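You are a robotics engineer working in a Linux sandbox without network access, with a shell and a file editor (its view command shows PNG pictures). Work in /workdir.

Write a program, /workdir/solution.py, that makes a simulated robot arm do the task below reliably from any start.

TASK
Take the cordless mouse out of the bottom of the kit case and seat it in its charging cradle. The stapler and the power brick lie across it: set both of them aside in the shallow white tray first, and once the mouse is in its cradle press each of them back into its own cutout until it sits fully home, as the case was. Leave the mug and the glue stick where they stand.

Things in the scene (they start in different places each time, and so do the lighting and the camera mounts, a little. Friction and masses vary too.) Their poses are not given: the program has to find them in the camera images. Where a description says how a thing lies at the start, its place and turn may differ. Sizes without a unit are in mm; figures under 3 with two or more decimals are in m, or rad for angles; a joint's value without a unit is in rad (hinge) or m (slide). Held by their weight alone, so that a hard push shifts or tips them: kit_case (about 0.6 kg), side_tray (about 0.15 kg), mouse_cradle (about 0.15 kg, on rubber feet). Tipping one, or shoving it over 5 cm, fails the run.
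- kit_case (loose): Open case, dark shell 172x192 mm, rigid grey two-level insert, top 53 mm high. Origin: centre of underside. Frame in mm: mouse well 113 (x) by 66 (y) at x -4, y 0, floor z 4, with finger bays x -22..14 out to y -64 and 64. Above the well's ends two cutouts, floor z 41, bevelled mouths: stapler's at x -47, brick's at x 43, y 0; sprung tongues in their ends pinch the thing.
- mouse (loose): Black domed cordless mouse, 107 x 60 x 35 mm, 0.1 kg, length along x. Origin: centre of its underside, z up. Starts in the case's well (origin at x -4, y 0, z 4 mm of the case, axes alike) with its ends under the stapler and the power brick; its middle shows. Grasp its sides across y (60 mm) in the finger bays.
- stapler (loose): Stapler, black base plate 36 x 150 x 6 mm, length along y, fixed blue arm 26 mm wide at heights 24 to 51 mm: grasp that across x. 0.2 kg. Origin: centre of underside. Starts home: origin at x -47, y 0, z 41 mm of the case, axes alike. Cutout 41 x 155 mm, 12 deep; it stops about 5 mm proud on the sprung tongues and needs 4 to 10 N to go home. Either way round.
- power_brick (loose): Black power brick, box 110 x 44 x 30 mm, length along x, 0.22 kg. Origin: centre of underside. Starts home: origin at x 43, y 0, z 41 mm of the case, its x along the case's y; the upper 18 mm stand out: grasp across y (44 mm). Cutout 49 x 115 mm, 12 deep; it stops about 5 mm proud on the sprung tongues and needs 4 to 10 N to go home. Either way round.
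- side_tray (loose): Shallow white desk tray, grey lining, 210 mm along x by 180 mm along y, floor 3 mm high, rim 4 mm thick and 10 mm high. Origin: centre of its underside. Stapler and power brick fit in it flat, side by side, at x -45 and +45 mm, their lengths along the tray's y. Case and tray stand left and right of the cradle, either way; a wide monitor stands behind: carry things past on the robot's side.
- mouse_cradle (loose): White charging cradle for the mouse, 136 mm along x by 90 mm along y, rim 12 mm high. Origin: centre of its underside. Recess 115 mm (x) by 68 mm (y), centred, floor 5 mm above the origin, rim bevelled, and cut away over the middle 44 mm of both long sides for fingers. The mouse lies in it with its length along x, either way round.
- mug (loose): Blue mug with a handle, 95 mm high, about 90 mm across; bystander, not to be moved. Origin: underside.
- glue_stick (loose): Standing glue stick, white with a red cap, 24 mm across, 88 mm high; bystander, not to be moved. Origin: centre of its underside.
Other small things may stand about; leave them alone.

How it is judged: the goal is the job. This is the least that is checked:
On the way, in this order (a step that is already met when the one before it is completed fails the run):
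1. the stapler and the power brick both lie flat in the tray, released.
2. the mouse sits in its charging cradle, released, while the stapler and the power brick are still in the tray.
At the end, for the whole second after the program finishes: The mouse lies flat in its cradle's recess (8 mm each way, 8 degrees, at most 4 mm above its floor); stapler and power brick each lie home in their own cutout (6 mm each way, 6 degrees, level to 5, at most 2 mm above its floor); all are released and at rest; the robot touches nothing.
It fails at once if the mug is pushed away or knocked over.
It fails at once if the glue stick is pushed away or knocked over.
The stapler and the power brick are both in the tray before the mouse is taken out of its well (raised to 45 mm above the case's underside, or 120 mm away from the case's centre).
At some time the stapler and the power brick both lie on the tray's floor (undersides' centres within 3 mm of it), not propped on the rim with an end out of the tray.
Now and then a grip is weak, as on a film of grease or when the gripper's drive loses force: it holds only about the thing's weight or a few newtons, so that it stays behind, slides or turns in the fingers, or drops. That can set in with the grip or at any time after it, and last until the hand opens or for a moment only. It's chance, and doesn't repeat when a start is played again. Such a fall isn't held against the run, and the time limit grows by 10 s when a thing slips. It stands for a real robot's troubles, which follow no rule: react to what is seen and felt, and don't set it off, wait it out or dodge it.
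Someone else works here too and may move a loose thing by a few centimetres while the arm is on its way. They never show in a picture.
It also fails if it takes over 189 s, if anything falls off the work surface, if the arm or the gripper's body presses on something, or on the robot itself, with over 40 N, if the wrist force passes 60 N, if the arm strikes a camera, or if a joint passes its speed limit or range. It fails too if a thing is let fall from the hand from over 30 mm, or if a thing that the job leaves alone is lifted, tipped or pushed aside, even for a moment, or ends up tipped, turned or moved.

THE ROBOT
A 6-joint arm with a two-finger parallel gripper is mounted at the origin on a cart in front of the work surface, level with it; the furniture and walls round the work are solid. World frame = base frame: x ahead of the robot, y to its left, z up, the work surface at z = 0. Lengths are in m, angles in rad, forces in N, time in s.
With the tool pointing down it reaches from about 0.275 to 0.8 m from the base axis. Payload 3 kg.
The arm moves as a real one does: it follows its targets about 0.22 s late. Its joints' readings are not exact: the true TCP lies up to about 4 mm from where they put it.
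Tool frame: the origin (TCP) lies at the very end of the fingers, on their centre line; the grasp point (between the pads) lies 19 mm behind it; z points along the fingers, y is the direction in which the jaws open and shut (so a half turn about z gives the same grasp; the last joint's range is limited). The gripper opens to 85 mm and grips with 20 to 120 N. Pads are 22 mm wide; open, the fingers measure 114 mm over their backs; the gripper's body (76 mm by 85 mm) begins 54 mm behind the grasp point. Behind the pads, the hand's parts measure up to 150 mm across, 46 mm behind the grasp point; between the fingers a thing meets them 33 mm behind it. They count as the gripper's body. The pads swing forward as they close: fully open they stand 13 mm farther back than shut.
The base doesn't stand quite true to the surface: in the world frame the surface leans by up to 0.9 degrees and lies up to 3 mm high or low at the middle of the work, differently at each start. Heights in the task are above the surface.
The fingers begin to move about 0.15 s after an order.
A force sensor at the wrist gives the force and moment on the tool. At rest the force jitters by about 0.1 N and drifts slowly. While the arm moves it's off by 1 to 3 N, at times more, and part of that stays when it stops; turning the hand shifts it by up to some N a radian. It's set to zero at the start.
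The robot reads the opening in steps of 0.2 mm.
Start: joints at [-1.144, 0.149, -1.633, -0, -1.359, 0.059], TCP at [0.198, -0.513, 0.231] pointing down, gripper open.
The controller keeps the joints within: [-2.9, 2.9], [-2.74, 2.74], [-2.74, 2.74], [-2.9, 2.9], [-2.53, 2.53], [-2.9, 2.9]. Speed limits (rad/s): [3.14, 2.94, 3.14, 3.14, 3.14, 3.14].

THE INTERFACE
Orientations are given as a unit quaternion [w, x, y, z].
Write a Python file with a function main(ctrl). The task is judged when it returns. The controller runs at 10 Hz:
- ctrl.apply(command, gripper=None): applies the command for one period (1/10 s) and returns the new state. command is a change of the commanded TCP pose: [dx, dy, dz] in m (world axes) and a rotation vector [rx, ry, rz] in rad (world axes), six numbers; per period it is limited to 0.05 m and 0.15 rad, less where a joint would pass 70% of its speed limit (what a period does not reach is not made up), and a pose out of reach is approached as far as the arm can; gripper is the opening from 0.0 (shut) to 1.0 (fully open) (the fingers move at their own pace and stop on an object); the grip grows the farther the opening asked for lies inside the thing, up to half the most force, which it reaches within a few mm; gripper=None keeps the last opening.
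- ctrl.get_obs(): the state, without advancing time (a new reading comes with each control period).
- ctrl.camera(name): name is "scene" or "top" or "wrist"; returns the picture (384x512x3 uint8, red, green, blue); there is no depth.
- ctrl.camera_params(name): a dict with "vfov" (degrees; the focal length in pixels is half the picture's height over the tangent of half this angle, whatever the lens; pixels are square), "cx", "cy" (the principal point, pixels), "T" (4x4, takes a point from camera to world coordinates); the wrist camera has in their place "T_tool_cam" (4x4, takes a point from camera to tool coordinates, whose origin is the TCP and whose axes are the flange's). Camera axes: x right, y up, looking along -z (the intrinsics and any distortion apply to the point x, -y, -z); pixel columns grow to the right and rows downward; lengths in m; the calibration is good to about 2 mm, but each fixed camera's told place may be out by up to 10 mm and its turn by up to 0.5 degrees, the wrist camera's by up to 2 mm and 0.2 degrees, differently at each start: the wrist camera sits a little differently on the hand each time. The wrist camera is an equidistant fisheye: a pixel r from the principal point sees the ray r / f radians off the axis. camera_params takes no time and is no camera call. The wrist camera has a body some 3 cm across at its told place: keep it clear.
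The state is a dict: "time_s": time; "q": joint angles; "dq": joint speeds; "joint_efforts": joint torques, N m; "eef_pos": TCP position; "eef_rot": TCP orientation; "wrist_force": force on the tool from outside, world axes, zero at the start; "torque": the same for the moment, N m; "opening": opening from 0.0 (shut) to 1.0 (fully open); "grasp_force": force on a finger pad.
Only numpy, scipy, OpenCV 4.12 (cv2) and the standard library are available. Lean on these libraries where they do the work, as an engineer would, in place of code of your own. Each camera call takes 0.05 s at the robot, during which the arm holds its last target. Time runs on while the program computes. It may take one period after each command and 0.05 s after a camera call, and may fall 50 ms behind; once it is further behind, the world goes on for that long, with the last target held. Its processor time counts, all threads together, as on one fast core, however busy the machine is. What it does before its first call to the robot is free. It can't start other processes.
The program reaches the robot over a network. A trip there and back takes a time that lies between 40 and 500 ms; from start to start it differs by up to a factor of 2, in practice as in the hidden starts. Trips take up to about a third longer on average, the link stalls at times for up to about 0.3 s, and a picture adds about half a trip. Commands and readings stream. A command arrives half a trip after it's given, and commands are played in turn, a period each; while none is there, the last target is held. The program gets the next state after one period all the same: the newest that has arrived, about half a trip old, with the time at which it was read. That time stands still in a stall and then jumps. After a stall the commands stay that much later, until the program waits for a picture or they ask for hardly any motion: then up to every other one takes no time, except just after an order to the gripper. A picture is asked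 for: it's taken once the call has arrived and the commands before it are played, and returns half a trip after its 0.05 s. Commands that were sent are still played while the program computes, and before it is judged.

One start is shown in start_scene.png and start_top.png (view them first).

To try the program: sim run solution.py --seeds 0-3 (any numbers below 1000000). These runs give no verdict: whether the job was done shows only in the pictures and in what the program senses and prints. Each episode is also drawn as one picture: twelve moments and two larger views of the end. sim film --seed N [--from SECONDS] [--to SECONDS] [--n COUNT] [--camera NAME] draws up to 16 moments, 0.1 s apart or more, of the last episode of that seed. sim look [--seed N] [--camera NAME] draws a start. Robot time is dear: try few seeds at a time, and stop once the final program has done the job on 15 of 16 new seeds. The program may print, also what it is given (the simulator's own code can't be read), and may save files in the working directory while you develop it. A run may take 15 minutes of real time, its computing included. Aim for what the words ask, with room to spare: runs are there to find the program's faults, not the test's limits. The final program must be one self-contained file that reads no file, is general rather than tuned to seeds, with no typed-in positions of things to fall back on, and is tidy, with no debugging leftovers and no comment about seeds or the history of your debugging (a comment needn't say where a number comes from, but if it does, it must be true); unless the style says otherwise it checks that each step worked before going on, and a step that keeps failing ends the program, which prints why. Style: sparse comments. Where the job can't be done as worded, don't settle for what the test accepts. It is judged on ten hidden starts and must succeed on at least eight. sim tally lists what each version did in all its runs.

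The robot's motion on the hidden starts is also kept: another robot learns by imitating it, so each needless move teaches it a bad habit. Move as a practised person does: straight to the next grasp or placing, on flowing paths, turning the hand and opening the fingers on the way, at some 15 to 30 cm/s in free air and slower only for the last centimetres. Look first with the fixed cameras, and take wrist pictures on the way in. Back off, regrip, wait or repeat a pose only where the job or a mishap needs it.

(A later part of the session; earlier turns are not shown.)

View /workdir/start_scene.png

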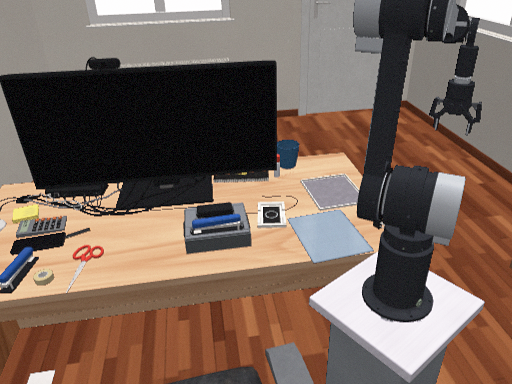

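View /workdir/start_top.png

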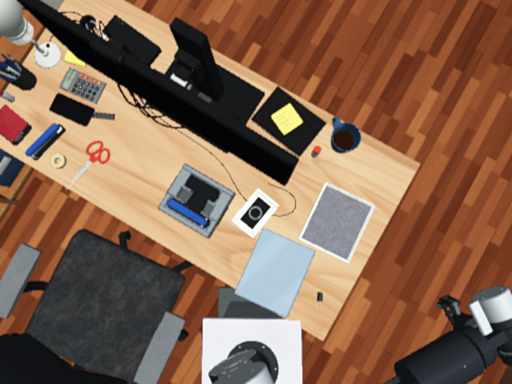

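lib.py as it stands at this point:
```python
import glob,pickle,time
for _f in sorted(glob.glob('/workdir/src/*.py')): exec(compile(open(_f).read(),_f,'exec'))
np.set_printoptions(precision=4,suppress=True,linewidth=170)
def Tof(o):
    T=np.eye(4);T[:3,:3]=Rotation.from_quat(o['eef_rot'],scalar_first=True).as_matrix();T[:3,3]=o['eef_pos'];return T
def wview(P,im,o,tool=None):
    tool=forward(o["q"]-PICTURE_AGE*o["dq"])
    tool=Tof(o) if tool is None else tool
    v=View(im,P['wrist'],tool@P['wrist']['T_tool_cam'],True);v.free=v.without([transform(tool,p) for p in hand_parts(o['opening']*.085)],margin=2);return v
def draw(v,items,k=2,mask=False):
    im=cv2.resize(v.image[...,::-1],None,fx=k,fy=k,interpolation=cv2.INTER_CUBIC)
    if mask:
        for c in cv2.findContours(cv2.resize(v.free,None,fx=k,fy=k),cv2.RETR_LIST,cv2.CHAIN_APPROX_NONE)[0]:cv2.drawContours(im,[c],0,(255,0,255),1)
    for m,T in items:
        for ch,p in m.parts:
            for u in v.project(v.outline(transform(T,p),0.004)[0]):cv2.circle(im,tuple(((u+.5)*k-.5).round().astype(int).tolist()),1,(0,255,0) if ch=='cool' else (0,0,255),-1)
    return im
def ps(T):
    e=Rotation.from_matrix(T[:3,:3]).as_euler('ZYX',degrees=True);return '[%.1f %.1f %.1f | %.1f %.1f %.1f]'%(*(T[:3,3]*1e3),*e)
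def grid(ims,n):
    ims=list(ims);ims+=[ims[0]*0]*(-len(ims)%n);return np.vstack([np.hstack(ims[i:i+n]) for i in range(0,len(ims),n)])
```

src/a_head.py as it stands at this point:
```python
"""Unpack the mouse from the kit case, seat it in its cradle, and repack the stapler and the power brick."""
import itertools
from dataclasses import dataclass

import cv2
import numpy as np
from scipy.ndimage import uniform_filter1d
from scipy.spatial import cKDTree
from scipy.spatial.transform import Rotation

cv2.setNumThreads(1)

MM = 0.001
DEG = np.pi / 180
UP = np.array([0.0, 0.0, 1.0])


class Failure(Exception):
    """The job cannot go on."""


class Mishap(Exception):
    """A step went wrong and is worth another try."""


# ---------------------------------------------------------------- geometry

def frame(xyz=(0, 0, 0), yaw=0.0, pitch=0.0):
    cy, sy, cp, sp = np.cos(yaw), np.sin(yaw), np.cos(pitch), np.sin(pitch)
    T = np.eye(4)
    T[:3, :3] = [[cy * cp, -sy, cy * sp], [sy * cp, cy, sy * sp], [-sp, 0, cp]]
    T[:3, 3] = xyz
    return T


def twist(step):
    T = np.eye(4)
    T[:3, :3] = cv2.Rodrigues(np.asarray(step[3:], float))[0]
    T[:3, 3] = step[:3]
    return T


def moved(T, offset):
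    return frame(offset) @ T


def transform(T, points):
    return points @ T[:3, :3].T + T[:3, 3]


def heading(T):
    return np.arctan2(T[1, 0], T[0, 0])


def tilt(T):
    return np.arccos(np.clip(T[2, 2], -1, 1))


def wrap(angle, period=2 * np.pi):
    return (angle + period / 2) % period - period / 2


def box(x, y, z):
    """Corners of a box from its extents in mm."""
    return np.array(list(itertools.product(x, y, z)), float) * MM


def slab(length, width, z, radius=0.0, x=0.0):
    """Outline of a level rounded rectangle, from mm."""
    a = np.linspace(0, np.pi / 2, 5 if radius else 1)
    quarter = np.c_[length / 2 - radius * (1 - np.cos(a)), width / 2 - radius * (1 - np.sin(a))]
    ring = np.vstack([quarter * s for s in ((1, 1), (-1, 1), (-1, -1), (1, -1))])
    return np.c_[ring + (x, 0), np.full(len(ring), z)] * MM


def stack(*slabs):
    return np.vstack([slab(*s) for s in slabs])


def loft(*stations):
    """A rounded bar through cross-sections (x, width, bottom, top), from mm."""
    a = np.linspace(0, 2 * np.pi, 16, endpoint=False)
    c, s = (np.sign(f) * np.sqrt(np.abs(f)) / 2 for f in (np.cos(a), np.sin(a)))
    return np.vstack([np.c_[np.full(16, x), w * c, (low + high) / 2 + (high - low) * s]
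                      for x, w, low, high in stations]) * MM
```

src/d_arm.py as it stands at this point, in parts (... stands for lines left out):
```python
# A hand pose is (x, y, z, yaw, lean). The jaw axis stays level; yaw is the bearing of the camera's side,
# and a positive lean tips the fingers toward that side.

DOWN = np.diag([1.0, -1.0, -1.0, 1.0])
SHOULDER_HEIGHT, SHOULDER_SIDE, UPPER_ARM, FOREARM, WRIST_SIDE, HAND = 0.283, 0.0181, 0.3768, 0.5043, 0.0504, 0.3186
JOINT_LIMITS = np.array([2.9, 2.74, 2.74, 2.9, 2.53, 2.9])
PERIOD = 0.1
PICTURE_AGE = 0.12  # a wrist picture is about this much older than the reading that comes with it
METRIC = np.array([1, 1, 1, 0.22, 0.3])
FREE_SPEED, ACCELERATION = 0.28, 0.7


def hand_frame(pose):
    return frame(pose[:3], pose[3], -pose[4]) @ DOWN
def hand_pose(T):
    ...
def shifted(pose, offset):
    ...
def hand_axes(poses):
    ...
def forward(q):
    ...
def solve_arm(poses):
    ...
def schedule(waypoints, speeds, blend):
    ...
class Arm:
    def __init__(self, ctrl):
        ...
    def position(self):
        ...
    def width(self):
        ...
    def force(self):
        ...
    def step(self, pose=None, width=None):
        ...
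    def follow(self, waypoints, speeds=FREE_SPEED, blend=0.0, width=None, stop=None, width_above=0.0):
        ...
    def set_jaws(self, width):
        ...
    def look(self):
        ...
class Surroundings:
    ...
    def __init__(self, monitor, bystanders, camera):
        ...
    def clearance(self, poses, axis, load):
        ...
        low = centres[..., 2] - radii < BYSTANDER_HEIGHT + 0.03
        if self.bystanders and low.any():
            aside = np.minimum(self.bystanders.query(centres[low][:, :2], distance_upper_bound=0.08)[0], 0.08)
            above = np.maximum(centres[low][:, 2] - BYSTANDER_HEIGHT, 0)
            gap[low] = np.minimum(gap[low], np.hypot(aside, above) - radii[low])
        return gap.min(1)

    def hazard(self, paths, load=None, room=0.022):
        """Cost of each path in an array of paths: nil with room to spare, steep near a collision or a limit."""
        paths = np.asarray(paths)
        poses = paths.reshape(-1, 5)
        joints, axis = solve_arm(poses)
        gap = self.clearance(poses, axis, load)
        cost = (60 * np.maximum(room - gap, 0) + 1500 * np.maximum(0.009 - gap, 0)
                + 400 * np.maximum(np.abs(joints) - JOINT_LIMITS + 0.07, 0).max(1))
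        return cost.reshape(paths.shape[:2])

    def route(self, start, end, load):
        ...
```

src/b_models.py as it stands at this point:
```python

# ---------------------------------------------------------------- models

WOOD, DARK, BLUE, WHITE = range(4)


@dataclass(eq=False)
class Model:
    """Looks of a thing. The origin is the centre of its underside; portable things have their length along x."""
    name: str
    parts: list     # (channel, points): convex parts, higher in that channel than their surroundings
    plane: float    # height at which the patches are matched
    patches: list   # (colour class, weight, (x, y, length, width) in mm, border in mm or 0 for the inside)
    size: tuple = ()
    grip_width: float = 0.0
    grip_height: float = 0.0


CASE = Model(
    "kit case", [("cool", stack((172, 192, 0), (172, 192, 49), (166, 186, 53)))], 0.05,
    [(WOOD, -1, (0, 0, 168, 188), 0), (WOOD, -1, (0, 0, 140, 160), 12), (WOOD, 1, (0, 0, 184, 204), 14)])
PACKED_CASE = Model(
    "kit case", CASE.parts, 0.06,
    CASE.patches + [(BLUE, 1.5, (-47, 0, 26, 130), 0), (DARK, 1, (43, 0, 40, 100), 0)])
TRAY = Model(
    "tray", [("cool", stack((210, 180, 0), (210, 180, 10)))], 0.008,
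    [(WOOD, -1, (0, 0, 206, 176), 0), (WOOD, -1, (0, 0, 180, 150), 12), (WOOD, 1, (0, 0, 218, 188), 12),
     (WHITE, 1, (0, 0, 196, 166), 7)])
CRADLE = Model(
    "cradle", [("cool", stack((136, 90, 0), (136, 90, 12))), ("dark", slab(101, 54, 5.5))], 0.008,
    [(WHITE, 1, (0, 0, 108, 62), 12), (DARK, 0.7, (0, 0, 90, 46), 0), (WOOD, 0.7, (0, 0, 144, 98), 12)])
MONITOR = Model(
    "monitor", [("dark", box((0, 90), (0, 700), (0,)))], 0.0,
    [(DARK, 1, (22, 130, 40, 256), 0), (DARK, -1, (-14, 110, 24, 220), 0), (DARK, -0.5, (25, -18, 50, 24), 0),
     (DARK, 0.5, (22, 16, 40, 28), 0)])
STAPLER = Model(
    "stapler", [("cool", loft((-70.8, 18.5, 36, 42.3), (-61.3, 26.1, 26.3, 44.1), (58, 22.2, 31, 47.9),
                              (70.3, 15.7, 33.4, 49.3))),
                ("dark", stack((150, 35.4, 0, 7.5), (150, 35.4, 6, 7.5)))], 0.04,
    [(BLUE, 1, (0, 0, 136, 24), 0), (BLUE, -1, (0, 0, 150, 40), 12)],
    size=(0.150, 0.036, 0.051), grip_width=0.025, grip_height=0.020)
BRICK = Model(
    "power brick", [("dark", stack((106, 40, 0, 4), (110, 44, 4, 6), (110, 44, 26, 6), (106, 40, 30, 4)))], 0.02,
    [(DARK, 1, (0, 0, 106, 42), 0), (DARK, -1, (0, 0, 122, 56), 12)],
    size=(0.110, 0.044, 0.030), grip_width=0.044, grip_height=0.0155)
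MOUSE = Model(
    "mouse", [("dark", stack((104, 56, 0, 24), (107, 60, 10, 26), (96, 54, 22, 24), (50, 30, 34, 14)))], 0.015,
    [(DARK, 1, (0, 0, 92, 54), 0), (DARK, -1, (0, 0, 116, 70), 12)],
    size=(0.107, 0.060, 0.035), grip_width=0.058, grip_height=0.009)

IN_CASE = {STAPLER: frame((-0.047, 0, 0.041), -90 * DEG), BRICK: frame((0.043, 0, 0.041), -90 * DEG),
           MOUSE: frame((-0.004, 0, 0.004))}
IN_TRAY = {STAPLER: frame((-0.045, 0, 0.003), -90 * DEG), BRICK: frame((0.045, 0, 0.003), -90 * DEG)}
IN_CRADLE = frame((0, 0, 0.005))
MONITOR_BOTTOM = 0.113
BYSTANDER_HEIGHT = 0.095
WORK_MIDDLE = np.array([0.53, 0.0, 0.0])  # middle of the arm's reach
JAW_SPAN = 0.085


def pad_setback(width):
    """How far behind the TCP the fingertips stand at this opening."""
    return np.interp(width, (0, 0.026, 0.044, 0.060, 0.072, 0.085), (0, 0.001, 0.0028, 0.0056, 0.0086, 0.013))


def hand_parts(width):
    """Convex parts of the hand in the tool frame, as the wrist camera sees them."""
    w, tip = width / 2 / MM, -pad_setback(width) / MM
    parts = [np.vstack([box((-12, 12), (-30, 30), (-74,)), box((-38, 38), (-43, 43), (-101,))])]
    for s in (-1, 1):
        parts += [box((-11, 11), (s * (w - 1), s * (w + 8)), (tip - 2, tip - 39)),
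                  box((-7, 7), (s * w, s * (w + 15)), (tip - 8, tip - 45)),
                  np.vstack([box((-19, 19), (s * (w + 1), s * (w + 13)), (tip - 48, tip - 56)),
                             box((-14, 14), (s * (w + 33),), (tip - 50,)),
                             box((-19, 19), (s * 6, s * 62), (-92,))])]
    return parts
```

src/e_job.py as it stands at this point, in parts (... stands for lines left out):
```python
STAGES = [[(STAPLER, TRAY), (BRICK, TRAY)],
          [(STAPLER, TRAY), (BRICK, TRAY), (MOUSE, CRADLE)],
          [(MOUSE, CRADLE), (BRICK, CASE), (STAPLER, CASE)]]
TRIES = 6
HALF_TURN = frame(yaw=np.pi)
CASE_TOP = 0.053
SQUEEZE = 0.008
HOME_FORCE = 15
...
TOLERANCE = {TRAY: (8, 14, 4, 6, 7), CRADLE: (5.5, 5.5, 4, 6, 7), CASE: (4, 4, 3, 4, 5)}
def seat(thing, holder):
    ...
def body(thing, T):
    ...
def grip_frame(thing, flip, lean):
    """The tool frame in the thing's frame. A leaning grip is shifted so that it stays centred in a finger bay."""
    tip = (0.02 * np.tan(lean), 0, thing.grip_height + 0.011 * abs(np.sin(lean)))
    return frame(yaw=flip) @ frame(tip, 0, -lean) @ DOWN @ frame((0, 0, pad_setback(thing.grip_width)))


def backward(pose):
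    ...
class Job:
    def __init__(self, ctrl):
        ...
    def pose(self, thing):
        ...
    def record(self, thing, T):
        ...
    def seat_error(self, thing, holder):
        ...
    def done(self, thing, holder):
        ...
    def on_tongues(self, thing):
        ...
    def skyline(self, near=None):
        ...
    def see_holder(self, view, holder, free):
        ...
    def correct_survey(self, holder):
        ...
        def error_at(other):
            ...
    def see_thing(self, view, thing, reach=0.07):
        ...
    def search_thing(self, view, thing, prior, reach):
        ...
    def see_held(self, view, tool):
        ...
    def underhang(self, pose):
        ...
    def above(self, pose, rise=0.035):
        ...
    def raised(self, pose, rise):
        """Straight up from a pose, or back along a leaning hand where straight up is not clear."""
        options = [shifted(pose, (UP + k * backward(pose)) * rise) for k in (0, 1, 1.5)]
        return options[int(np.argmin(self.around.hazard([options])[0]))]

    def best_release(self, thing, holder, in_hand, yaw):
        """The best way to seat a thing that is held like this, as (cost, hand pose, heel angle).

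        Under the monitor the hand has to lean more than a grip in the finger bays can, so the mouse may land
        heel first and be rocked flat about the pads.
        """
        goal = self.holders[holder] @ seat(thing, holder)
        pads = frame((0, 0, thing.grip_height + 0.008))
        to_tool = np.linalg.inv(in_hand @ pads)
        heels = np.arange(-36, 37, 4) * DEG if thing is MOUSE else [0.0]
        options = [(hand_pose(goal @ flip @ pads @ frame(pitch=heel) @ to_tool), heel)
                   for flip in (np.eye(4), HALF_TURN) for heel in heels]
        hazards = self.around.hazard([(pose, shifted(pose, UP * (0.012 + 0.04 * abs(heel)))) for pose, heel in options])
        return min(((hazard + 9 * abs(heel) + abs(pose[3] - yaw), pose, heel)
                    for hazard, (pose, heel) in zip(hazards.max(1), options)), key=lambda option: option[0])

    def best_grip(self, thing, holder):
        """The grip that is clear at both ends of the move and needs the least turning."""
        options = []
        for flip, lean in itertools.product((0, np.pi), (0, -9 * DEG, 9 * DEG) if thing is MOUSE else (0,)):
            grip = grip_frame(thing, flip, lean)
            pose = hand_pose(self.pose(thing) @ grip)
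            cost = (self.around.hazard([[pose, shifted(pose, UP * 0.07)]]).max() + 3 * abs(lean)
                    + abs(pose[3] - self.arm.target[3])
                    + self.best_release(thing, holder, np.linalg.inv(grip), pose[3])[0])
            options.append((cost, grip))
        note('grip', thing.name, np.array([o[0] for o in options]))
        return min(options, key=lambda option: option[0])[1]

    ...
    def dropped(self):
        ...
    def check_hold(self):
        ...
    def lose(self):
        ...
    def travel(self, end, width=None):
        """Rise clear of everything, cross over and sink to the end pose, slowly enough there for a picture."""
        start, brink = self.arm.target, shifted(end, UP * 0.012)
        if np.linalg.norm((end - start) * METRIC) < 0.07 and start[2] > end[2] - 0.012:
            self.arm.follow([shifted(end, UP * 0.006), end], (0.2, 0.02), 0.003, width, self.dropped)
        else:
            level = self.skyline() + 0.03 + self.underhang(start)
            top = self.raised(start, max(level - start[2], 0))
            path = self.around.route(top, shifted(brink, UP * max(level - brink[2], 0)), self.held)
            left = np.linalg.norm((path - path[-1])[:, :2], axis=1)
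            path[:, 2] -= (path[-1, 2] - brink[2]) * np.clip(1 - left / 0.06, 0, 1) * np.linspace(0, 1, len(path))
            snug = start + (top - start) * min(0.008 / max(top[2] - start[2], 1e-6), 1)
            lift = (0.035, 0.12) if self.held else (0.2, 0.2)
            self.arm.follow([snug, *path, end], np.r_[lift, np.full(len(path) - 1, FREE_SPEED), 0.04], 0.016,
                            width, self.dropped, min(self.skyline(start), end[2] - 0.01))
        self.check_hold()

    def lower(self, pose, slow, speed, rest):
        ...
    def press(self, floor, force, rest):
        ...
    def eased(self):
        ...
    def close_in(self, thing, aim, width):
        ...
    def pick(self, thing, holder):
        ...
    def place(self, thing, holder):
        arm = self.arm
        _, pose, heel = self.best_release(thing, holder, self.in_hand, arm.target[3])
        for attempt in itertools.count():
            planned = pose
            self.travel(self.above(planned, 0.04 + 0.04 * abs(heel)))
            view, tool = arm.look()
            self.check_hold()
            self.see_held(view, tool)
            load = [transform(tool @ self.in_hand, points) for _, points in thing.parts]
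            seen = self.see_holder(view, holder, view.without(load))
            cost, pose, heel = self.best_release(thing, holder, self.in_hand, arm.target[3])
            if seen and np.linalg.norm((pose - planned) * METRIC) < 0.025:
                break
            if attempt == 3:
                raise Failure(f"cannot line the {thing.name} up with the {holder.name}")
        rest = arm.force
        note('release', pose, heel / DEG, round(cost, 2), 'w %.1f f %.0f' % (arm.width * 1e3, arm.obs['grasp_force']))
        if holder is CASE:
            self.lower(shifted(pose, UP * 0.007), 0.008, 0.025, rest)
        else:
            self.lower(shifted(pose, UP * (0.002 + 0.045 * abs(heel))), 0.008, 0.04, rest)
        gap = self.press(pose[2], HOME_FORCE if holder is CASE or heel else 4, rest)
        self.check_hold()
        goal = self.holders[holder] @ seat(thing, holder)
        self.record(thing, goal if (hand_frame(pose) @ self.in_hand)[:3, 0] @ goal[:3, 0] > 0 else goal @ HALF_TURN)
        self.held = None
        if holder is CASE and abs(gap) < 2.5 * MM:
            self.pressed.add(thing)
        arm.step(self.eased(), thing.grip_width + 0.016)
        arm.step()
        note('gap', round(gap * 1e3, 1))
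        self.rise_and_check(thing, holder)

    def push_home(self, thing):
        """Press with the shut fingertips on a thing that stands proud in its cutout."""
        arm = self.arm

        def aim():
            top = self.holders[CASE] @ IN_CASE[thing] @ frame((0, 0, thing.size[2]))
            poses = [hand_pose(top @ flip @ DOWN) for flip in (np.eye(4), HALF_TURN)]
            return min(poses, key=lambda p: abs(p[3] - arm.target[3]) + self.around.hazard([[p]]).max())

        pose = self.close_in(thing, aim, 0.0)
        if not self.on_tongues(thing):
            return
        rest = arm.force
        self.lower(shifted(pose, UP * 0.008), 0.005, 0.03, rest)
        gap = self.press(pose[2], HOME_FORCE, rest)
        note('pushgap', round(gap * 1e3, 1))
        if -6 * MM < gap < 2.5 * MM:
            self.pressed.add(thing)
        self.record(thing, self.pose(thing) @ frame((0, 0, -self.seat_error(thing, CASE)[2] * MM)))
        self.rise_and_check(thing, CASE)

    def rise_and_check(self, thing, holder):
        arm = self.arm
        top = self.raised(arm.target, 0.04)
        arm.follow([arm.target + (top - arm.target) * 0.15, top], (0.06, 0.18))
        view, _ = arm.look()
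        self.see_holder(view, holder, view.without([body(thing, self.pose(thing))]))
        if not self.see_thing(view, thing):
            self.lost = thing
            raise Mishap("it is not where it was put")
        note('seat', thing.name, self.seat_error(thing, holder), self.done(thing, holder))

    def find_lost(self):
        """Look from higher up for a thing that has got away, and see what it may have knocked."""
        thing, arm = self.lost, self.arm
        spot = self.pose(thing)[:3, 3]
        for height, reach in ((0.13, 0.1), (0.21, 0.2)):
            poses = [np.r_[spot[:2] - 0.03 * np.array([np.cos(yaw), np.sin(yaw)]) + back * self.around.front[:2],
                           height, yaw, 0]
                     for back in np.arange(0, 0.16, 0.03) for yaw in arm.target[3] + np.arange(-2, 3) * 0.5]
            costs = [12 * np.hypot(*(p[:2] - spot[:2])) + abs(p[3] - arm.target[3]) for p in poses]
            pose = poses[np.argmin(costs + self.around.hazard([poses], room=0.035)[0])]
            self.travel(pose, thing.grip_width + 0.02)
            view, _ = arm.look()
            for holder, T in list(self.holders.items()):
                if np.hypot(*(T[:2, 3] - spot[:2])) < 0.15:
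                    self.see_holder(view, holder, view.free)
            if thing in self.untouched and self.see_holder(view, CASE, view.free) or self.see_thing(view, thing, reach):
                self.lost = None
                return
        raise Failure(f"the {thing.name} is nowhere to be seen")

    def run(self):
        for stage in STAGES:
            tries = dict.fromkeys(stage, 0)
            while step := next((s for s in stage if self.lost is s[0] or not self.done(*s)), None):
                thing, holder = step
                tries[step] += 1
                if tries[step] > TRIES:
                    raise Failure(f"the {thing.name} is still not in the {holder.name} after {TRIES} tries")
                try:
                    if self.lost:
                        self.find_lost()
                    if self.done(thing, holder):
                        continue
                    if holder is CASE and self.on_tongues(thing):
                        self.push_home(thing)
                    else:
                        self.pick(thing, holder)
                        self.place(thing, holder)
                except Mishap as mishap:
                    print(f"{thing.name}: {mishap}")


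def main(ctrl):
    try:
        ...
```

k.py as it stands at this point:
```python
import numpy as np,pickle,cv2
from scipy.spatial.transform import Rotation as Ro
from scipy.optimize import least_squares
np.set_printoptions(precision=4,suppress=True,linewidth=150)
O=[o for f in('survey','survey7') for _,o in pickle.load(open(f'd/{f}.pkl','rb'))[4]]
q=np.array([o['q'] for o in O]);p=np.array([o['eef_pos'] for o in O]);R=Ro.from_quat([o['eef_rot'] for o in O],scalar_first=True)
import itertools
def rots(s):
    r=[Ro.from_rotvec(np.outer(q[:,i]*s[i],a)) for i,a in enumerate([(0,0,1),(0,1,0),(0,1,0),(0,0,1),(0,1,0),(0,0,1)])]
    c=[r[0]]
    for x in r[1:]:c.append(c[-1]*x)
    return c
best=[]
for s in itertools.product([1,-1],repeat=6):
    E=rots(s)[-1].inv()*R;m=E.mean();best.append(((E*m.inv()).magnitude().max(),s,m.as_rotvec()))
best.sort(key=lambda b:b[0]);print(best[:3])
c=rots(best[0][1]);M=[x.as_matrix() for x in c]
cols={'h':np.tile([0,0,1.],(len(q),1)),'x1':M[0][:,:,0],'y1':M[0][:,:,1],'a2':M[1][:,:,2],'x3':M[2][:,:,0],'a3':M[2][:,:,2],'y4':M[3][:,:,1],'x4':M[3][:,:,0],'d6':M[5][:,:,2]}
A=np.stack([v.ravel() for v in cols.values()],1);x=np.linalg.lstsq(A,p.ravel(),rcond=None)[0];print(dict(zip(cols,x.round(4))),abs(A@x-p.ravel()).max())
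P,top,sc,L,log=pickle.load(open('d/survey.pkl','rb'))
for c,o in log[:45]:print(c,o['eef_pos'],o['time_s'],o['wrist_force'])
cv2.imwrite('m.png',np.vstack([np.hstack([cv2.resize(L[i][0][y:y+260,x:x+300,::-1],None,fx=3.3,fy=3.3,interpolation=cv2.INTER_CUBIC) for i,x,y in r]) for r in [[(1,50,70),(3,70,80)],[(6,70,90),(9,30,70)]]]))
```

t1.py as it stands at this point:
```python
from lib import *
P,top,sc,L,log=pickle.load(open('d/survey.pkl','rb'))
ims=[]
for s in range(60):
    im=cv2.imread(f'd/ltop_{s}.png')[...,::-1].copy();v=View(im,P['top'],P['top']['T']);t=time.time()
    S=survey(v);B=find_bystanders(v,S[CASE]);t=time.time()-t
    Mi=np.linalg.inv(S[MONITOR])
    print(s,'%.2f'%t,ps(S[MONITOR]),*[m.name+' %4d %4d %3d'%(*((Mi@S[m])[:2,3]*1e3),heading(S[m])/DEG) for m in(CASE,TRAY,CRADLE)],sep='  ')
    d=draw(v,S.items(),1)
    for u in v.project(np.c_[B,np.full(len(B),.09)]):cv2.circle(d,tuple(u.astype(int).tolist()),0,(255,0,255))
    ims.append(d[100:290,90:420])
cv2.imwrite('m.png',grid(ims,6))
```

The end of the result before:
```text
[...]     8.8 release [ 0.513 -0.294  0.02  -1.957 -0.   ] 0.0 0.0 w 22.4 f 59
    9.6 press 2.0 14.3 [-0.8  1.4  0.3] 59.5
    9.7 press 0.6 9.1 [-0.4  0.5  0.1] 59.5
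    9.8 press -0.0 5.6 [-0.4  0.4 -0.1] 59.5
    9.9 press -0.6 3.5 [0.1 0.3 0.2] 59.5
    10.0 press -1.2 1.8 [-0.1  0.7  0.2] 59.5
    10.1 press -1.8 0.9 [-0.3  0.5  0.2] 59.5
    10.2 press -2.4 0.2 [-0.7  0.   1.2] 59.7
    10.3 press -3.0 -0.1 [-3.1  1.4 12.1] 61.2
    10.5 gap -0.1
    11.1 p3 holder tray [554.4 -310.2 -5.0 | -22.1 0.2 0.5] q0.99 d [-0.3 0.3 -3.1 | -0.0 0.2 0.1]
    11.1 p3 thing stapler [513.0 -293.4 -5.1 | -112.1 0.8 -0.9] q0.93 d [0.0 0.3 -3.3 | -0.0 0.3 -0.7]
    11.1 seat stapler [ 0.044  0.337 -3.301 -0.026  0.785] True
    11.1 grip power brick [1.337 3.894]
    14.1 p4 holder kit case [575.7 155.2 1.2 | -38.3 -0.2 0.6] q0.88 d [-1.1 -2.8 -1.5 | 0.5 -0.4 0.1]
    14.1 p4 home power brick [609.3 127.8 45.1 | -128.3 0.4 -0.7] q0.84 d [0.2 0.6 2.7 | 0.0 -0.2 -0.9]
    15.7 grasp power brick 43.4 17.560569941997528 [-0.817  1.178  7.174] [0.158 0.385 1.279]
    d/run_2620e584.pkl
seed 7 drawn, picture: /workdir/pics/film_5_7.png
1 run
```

```bash
cd /workdir; sim film --seed 7 --from 17.5 --to 18.3 --n 4 --camera top; cat > t7.py <<'E'
from lib import *
import sys
R=pickle.load(open(sys.argv[1],'rb'));P=R['P']
v=View(R['pics'][0][1],P['top'],P['top']['T']);S=survey(v);A=Surroundings(S[MONITOR],find_bystanders(v,S),P['wrist'])
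Mi=np.linalg.inv(frame((.5672,-.099,.1127),-31.7*DEG))
for c,g,o in R['obs'][-14:]:
    p=hand_pose(Tof(o))[None];J,ax=solve_arm(p);w=p[0,:3]-HAND*hand_axes(p)[2][0]
    print(o['time_s'],p[0],A.clearance(p,ax,BRICK),transform(Mi,w),ax[0]@Mi[:3,:3].T,o['joint_efforts'][:3])
E
python3 t7.py d/run_2620e584.pkl
```

View /workdir/pics/film_5_7.png

```text
picture: /workdir/pics/part_1_7.png
16.8583 [ 0.5928  0.1023  0.0991 -2.2282 -0.0107] [0.0134] [-0.0844  0.1813  0.305 ] [-0.6969  0.7172  0.0069] [-16.6271 -79.2228  -0.2531]
16.95 [ 0.5775  0.086   0.0995 -2.2233 -0.0062] [0.0178] [-0.0886  0.1608  0.3053] [-0.6833  0.7302  0.0041] [-15.3284 -77.4434   1.5719]
17.05 [ 0.5596  0.0687  0.1001 -2.2155 -0.0066] [0.024] [-0.0947  0.1366  0.306 ] [-0.6653  0.7466  0.0045] [-15.1498 -72.152    2.84  ]
17.15 [ 0.5393  0.0518  0.1006 -2.2054 -0.0065] [0.0326] [-0.1032  0.1116  0.3065] [-0.647   0.7625  0.0046] [-16.0159 -67.0737   4.4209]
17.2583 [ 0.5166  0.0337  0.1009 -2.1918 -0.0064] [0.0425] [-0.1129  0.0843  0.3068] [-0.6253  0.7804  0.0047] [-17.8957 -60.9059   6.1232]
17.3583 [ 0.4965  0.016   0.1011 -2.1766 -0.0065] [0.0504] [-0.1207  0.0586  0.307 ] [-0.601   0.7992  0.0049] [-20.2819 -52.2712   8.4957]
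17.45 [ 0.4803 -0.0017  0.1012 -2.1612 -0.0073] [0.0536] [-0.1251  0.0348  0.3071] [-0.5728  0.8196  0.0058] [-22.238  -40.58    11.8241]
17.55 [ 0.4671 -0.0236  0.1013 -2.1428 -0.008 ] [0.0536] [-0.1249  0.009   0.3072] [-0.5343  0.8453  0.0067] [-22.7079 -28.3164  14.9964]
17.65 [ 0.4598 -0.0477  0.1016 -2.1239 -0.0084] [0.0486] [-0.1183 -0.0155  0.3075] [-0.4889  0.8723  0.0073] [-21.3599 -20.8462  16.511 ]
17.75 [ 0.4566 -0.0727  0.1015 -2.1058 -0.0085] [0.0443] [-0.1079 -0.0385  0.3074] [-0.4402  0.8979  0.0077] [-19.4573  25.4636  40.6063]
17.85 [ 0.459  -0.0978  0.102  -2.0885 -0.0093] [0.0435] [-0.0926 -0.0588  0.3078] [-0.391   0.9204  0.0087] [-18.0662  27.3304  40.5962]
17.95 [ 0.4678 -0.1231  0.1028 -2.0723 -0.0104] [0.0414] [-0.0718 -0.076   0.3087] [-0.3438  0.939   0.01  ] [-16.8286  20.2124  37.0967]
18.0583 [ 0.4798 -0.1499  0.1032 -2.0557 -0.0105] [0.022] [-0.0474 -0.0926  0.3091] [-0.2984  0.9544  0.0102] [-16.1731  16.1798  36.7022]
18.15 [ 0.4906 -0.1718  0.1035 -2.0425 -0.0099] [0.0016] [-0.0267 -0.1053  0.3094] [-0.2645  0.9643  0.0097] [-15.6868  13.8822  36.8078]
```

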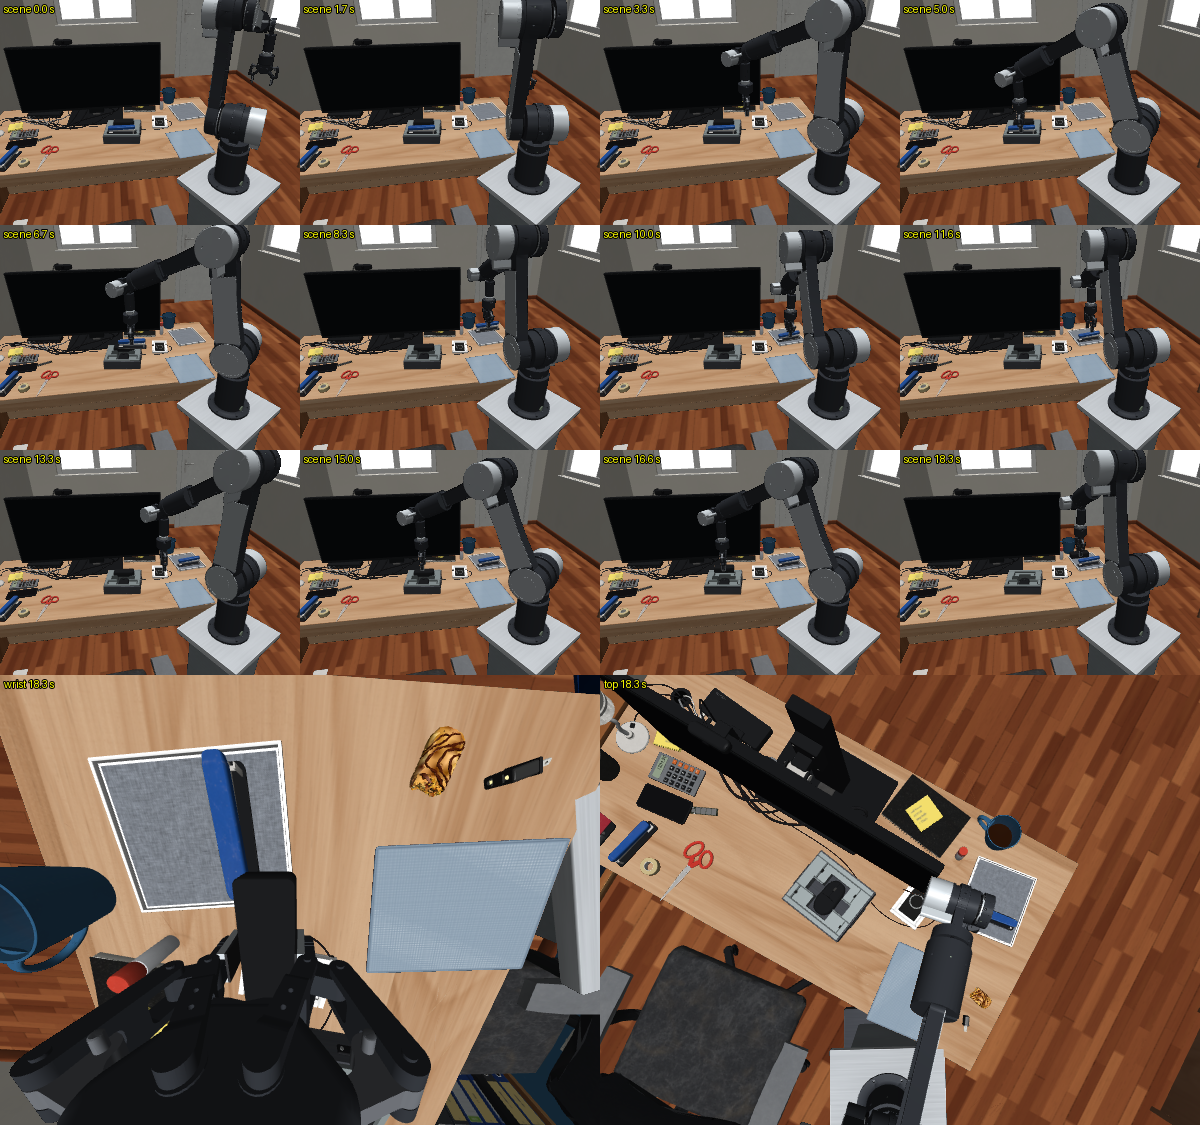

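```bash
cd /workdir; cat > ed.py <<'E'
def sub(f,*pairs):
    f='/workdir/src/'+f;s=open(f).read()
    for a,b in pairs:
        if isinstance(a,tuple):
            i=s.index(a[0]);j=s.index(a[1],i) if a[1] else len(s);s=s[:i]+b+s[j:]
        else:
            assert a in s,a
            s=s.replace(a,b)
    open(f,'w').write(s)
E
python3 - <<'E'
from ed import sub
sub('a_head.py',("from scipy.spatial import","from scipy.optimize import minimize\nfrom scipy.spatial import"))
sub('d_arm.py',("PICTURE_AGE = 0.12","PICTURE_AGE = 0.105"),
(("    def hazard(",None),'''    def margins(self, paths, load):
        """Clearance, and the room left to the joint limits, at each pose of an array of paths."""
        paths = np.asarray(paths)
        poses = paths.reshape(-1, 5)
        joints, axis = solve_arm(poses)
        return (self.clearance(poses, axis, load).reshape(paths.shape[:2]),
                (JOINT_LIMITS - np.abs(joints)).min(1).reshape(paths.shape[:2]))

    def hazard(self, paths, load=None, room=0.025):
        """Cost of each pose: nil with room to spare, steep near a collision or a joint limit."""
        gap, play = self.margins(paths, load)
        return 60 * np.maximum(room - gap, 0) + 1500 * np.maximum(0.01 - gap, 0) + 400 * np.maximum(0.07 - play, 0)

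    def route(self, start, end, load):
        """A short smooth way between two raised poses, bowed to the robot's side as far as needed."""
        u = np.linspace(0, 1, 29)
        straight = start + (end - start) * u[:, None]
        gap, play = self.margins([straight], load)
        room = np.minimum(0.035, np.minimum(gap[0, 0] + 0.1 * u, gap[0, -1] + 0.1 * (1 - u)))
        if np.all(gap >= room) and play.min() >= min(0.07, play[0, 0], play[0, -1]):
            return straight
        # Three sine modes for each of x and y, and one for the timing of the turn.
        modes = np.zeros((7, len(u), 5))
        for k in range(3):
            modes[k, :, 0] = modes[k + 3, :, 1] = 0.1 * np.sin((k + 1) * np.pi * u) / (k + 1)
        modes[6, :, 3:] = np.outer(np.sin(np.pi * u) / np.pi, (end - start)[3:])

        def cost(weights):
            paths = straight + np.tensordot(weights, modes, 1)
            gap, play = self.margins(paths, load)
            effort = len(u) * np.sum((np.diff(paths, axis=1) * METRIC) ** 2, (1, 2))
            return 10 * effort + np.sum(1500 * np.maximum(room - gap, 0) ** 2 + 300 * np.maximum(0.07 - play, 0) ** 2, 1)

        def cost_and_slope(weights):
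            costs = cost(weights + np.vstack([np.zeros(7), 1e-3 * np.eye(7)]))
            return costs[0], (costs[1:] - costs[0]) / 1e-3

        inward = -(start + end)[:2] / np.linalg.norm((start + end)[:2])
        bows = np.outer(np.arange(0, 2.1, 0.4), (inward[0], 0, 0, inward[1], 0, 0, 0))
        best = minimize(cost_and_slope, bows[cost(bows).argmin()], jac=True, method="L-BFGS-B",
                        bounds=[(-2.5, 2.5)] * 6 + [(-0.9, 0.9)], options={"maxfun": 25, "ftol": 1e-3})
        path = straight + np.tensordot(best.x, modes, 1)
        if self.margins([path], load)[0].min() < min(-0.005, gap[0, 0] - 0.003):
            raise Failure("there is no clear way past the monitor and the things around it")
        return path

'''))
sub('b_models.py',("    grip_height: float = 0.0\n","    grip_height: float = 0.0\n    leans: tuple = ()  # degrees by which the hand may lean along the thing when gripping it\n"),
("grip_height=0.020)","grip_height=0.020, leans=(7, 14, 21, 28))"),("grip_height=0.0155)","grip_height=0.0155, leans=(7, 14, 21, 28))"),("grip_height=0.009)","grip_height=0.009, leans=(9,))"))
sub('e_job.py',
("A leaning grip is shifted so that it stays centred in a finger bay.","Leaning fingers stay centred on the mouse's finger bays."),
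("tip = (0.02 * np.tan(lean), 0,","tip = ((0.02 if thing is MOUSE else 0.008) * np.tan(lean), 0,"),
("        for flip, lean in itertools.product((0, np.pi), (0, -9 * DEG, 9 * DEG) if thing is MOUSE else (0,)):","        for flip, lean in itertools.product((0, np.pi), np.r_[0, thing.leans, np.negative(thing.leans)] * DEG):"),
("(pose, shifted(pose, UP * (0.012 + 0.04 * abs(heel))))","(pose, shifted(pose, UP * (0.012 + 0.04 * abs(heel) if thing is MOUSE else 0.05)))"),
("        options = [shifted(pose, (UP + k * backward(pose)) * rise) for k in (0, 1, 1.5)]\n","        boxed_in = self.held and self.rests[self.held][0] is CASE\n        options = [shifted(pose, (UP + k * backward(pose)) * rise) for k in ((0,) if boxed_in else (0, 1, 1.5))]\n"),
("snug = start + (top - start) * min(0.008 / max(top[2] - start[2], 1e-6), 1)","snug = shifted(start, UP * min(0.008, top[2] - start[2]))"),
("        arm.step(self.eased(), thing.grip_width + 0.016)\n        arm.step()\n","        arm.step(self.eased(), thing.grip_width + 0.016)\n"),
("self.rise_and_check(","self.inspect("),
(("    def rise_and_check(","        view, _ = arm.look()"),'''    def inspect(self, thing, holder):
        """See how the thing lies once the fingers are off it."""
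        arm = self.arm
        for _ in range(3):
            arm.step()
'''),
("        self.record(thing, self.pose(thing) @ frame((0, 0, -self","        arm.step(shifted(self.eased(), UP * 0.004))\n        self.record(thing, self.pose(thing) @ frame((0, 0, -self"),
('''                    print(f"{thing.name}: {mishap}")
''','''                    print(f"{thing.name}: {mishap}")
        top = self.raised(self.arm.target, 0.07)
        self.arm.follow([shifted(self.arm.target, UP * 0.008), top], (0.1, 0.2))
        self.arm.step()
'''),
("lift = (0.035, 0.12) if self.held else (0.2, 0.2)","lift = (0.035, 0.12) if self.held else (0.1, 0.2)"))
E
cat > mock.py <<'E'
from lib import *
import sys
P,top,sc,L,log=pickle.load(open('d/survey.pkl','rb'))
info=[]
def note(*a):
    if a[0]=='release':info.append('%d/%d'%(a[1][4]/DEG,a[2]))
class C:
    def __init__(s,im):s.im=im;s.T=Tof(log[0][1]);s.w=1;s.tr=[];s.job=None;s.t=time.process_time();s.cpu=[]
    def get_obs(s):
        p=hand_pose(s.T);J,ax=solve_arm(p[None]);q=J[0]
        if np.abs(forward(q)-s.T).max()>np.abs(forward(q*[1,1,1,-1,1,1])-s.T).max():q=q*[1,1,1,-1,1,1]
        return dict(q=q,dq=q*0,eef_pos=p[:3],opening=s.w,wrist_force=np.zeros(3),grasp_force=0)
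    def apply(s,c,g=None):
        s.cpu.append(time.process_time()-s.t)
        s.T=s.T.copy();s.T[:3,3]+=c[:3];s.T[:3,:3]=Rotation.from_rotvec(c[3:]).as_matrix()@s.T[:3,:3]
        if g is not None:s.w=g
        o=s.get_obs();s.tr.append((hand_pose(s.T),s.job.held,np.linalg.norm(c[3:]),o['q']));s.t=time.process_time();return o
    def camera(s,n):return s.im
    def camera_params(s,n):return P[n]
class J(Job):
    def see_holder(s,*a):return True
    def see_thing(s,*a):return True
    def see_held(s,*a):pass
    def dropped(s):return False
    def press(s,floor,*a):s.arm.follow([np.r_[s.arm.target[:2],floor,s.arm.target[3:]]],.02);return 0
View.fit0=View.fit
ims=[]
for s in range(60):
    c=C(cv2.imread(f'd/ltop_{s}.png')[...,::-1].copy());View.fit=View.fit0;j=J(c);c.job=j;View.fit=lambda s,m,T,*a,**k:(T,1);info.clear();c.t=time.process_time()
    try:j.run();r=''
    except Failure as e:r=e
    g=np.array([j.around.margins([[p]],h) for p,h,_,q in c.tr])[:,:,0,0];Q=np.array([t[3] for t in c.tr]);pp=np.array([t[0] for t in c.tr])
    print(s,'T%.1f gap %.0f@%.1f play %.2f rot %.3f dq %.2f turn %.1f cpu %.2f'%(len(g)/10,g[:,0].min()*1e3,g[:,0].argmin()/10,g[:,1].min(),max(t[2] for t in c.tr),abs(np.diff(Q,axis=0)).max()*10,abs(np.diff(Q[:,5])).sum(),max(c.cpu)),info,r)
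    v=View(c.im,P['top'],P['top']['T']);d=cv2.resize(c.im[...,::-1],None,fx=1.5,fy=1.5)
    for p,h,_,q in c.tr:cv2.circle(d,tuple((v.project(p[:3]*[1,1,0])*1.5).astype(int).tolist()),1,{None:(0,160,0),STAPLER:(255,0,0),BRICK:(0,0,255),MOUSE:(255,0,255)}[h],-1)
    ims.append(d[180:470,160:620])
cv2.imwrite('m.png',grid([ims[i] for i in (0,1,3,5,7,9,15,17,24,34,35,41,44,46,50,51,56,57,25,12)],4))
E
OMP_NUM_THREADS=1 python3 mock.py
```

View /workdir/m.png

```text
Traceback (most recent call last):
  File "/workdir/mock.py", line 30, in <module>
    try:j.run();r=''
        ~~~~~^^
  File "/workdir/src/e_job.py", line 404, in run
    self.pick(thing, holder)
    ~~~~~~~~~^^^^^^^^^^^^^^^
  File "/workdir/src/e_job.py", line 283, in pick
    arm, grip = self.arm, self.best_grip(thing, holder)
                          ~~~~~~~~~~~~~~^^^^^^^^^^^^^^^
  File "/workdir/src/e_job.py", line 204, in best_grip
    note('grip', thing.name, np.array([o[0] for o in options]))
    ^^^^
NameError: name 'note' is not defined. Did you mean: 'None'?
```

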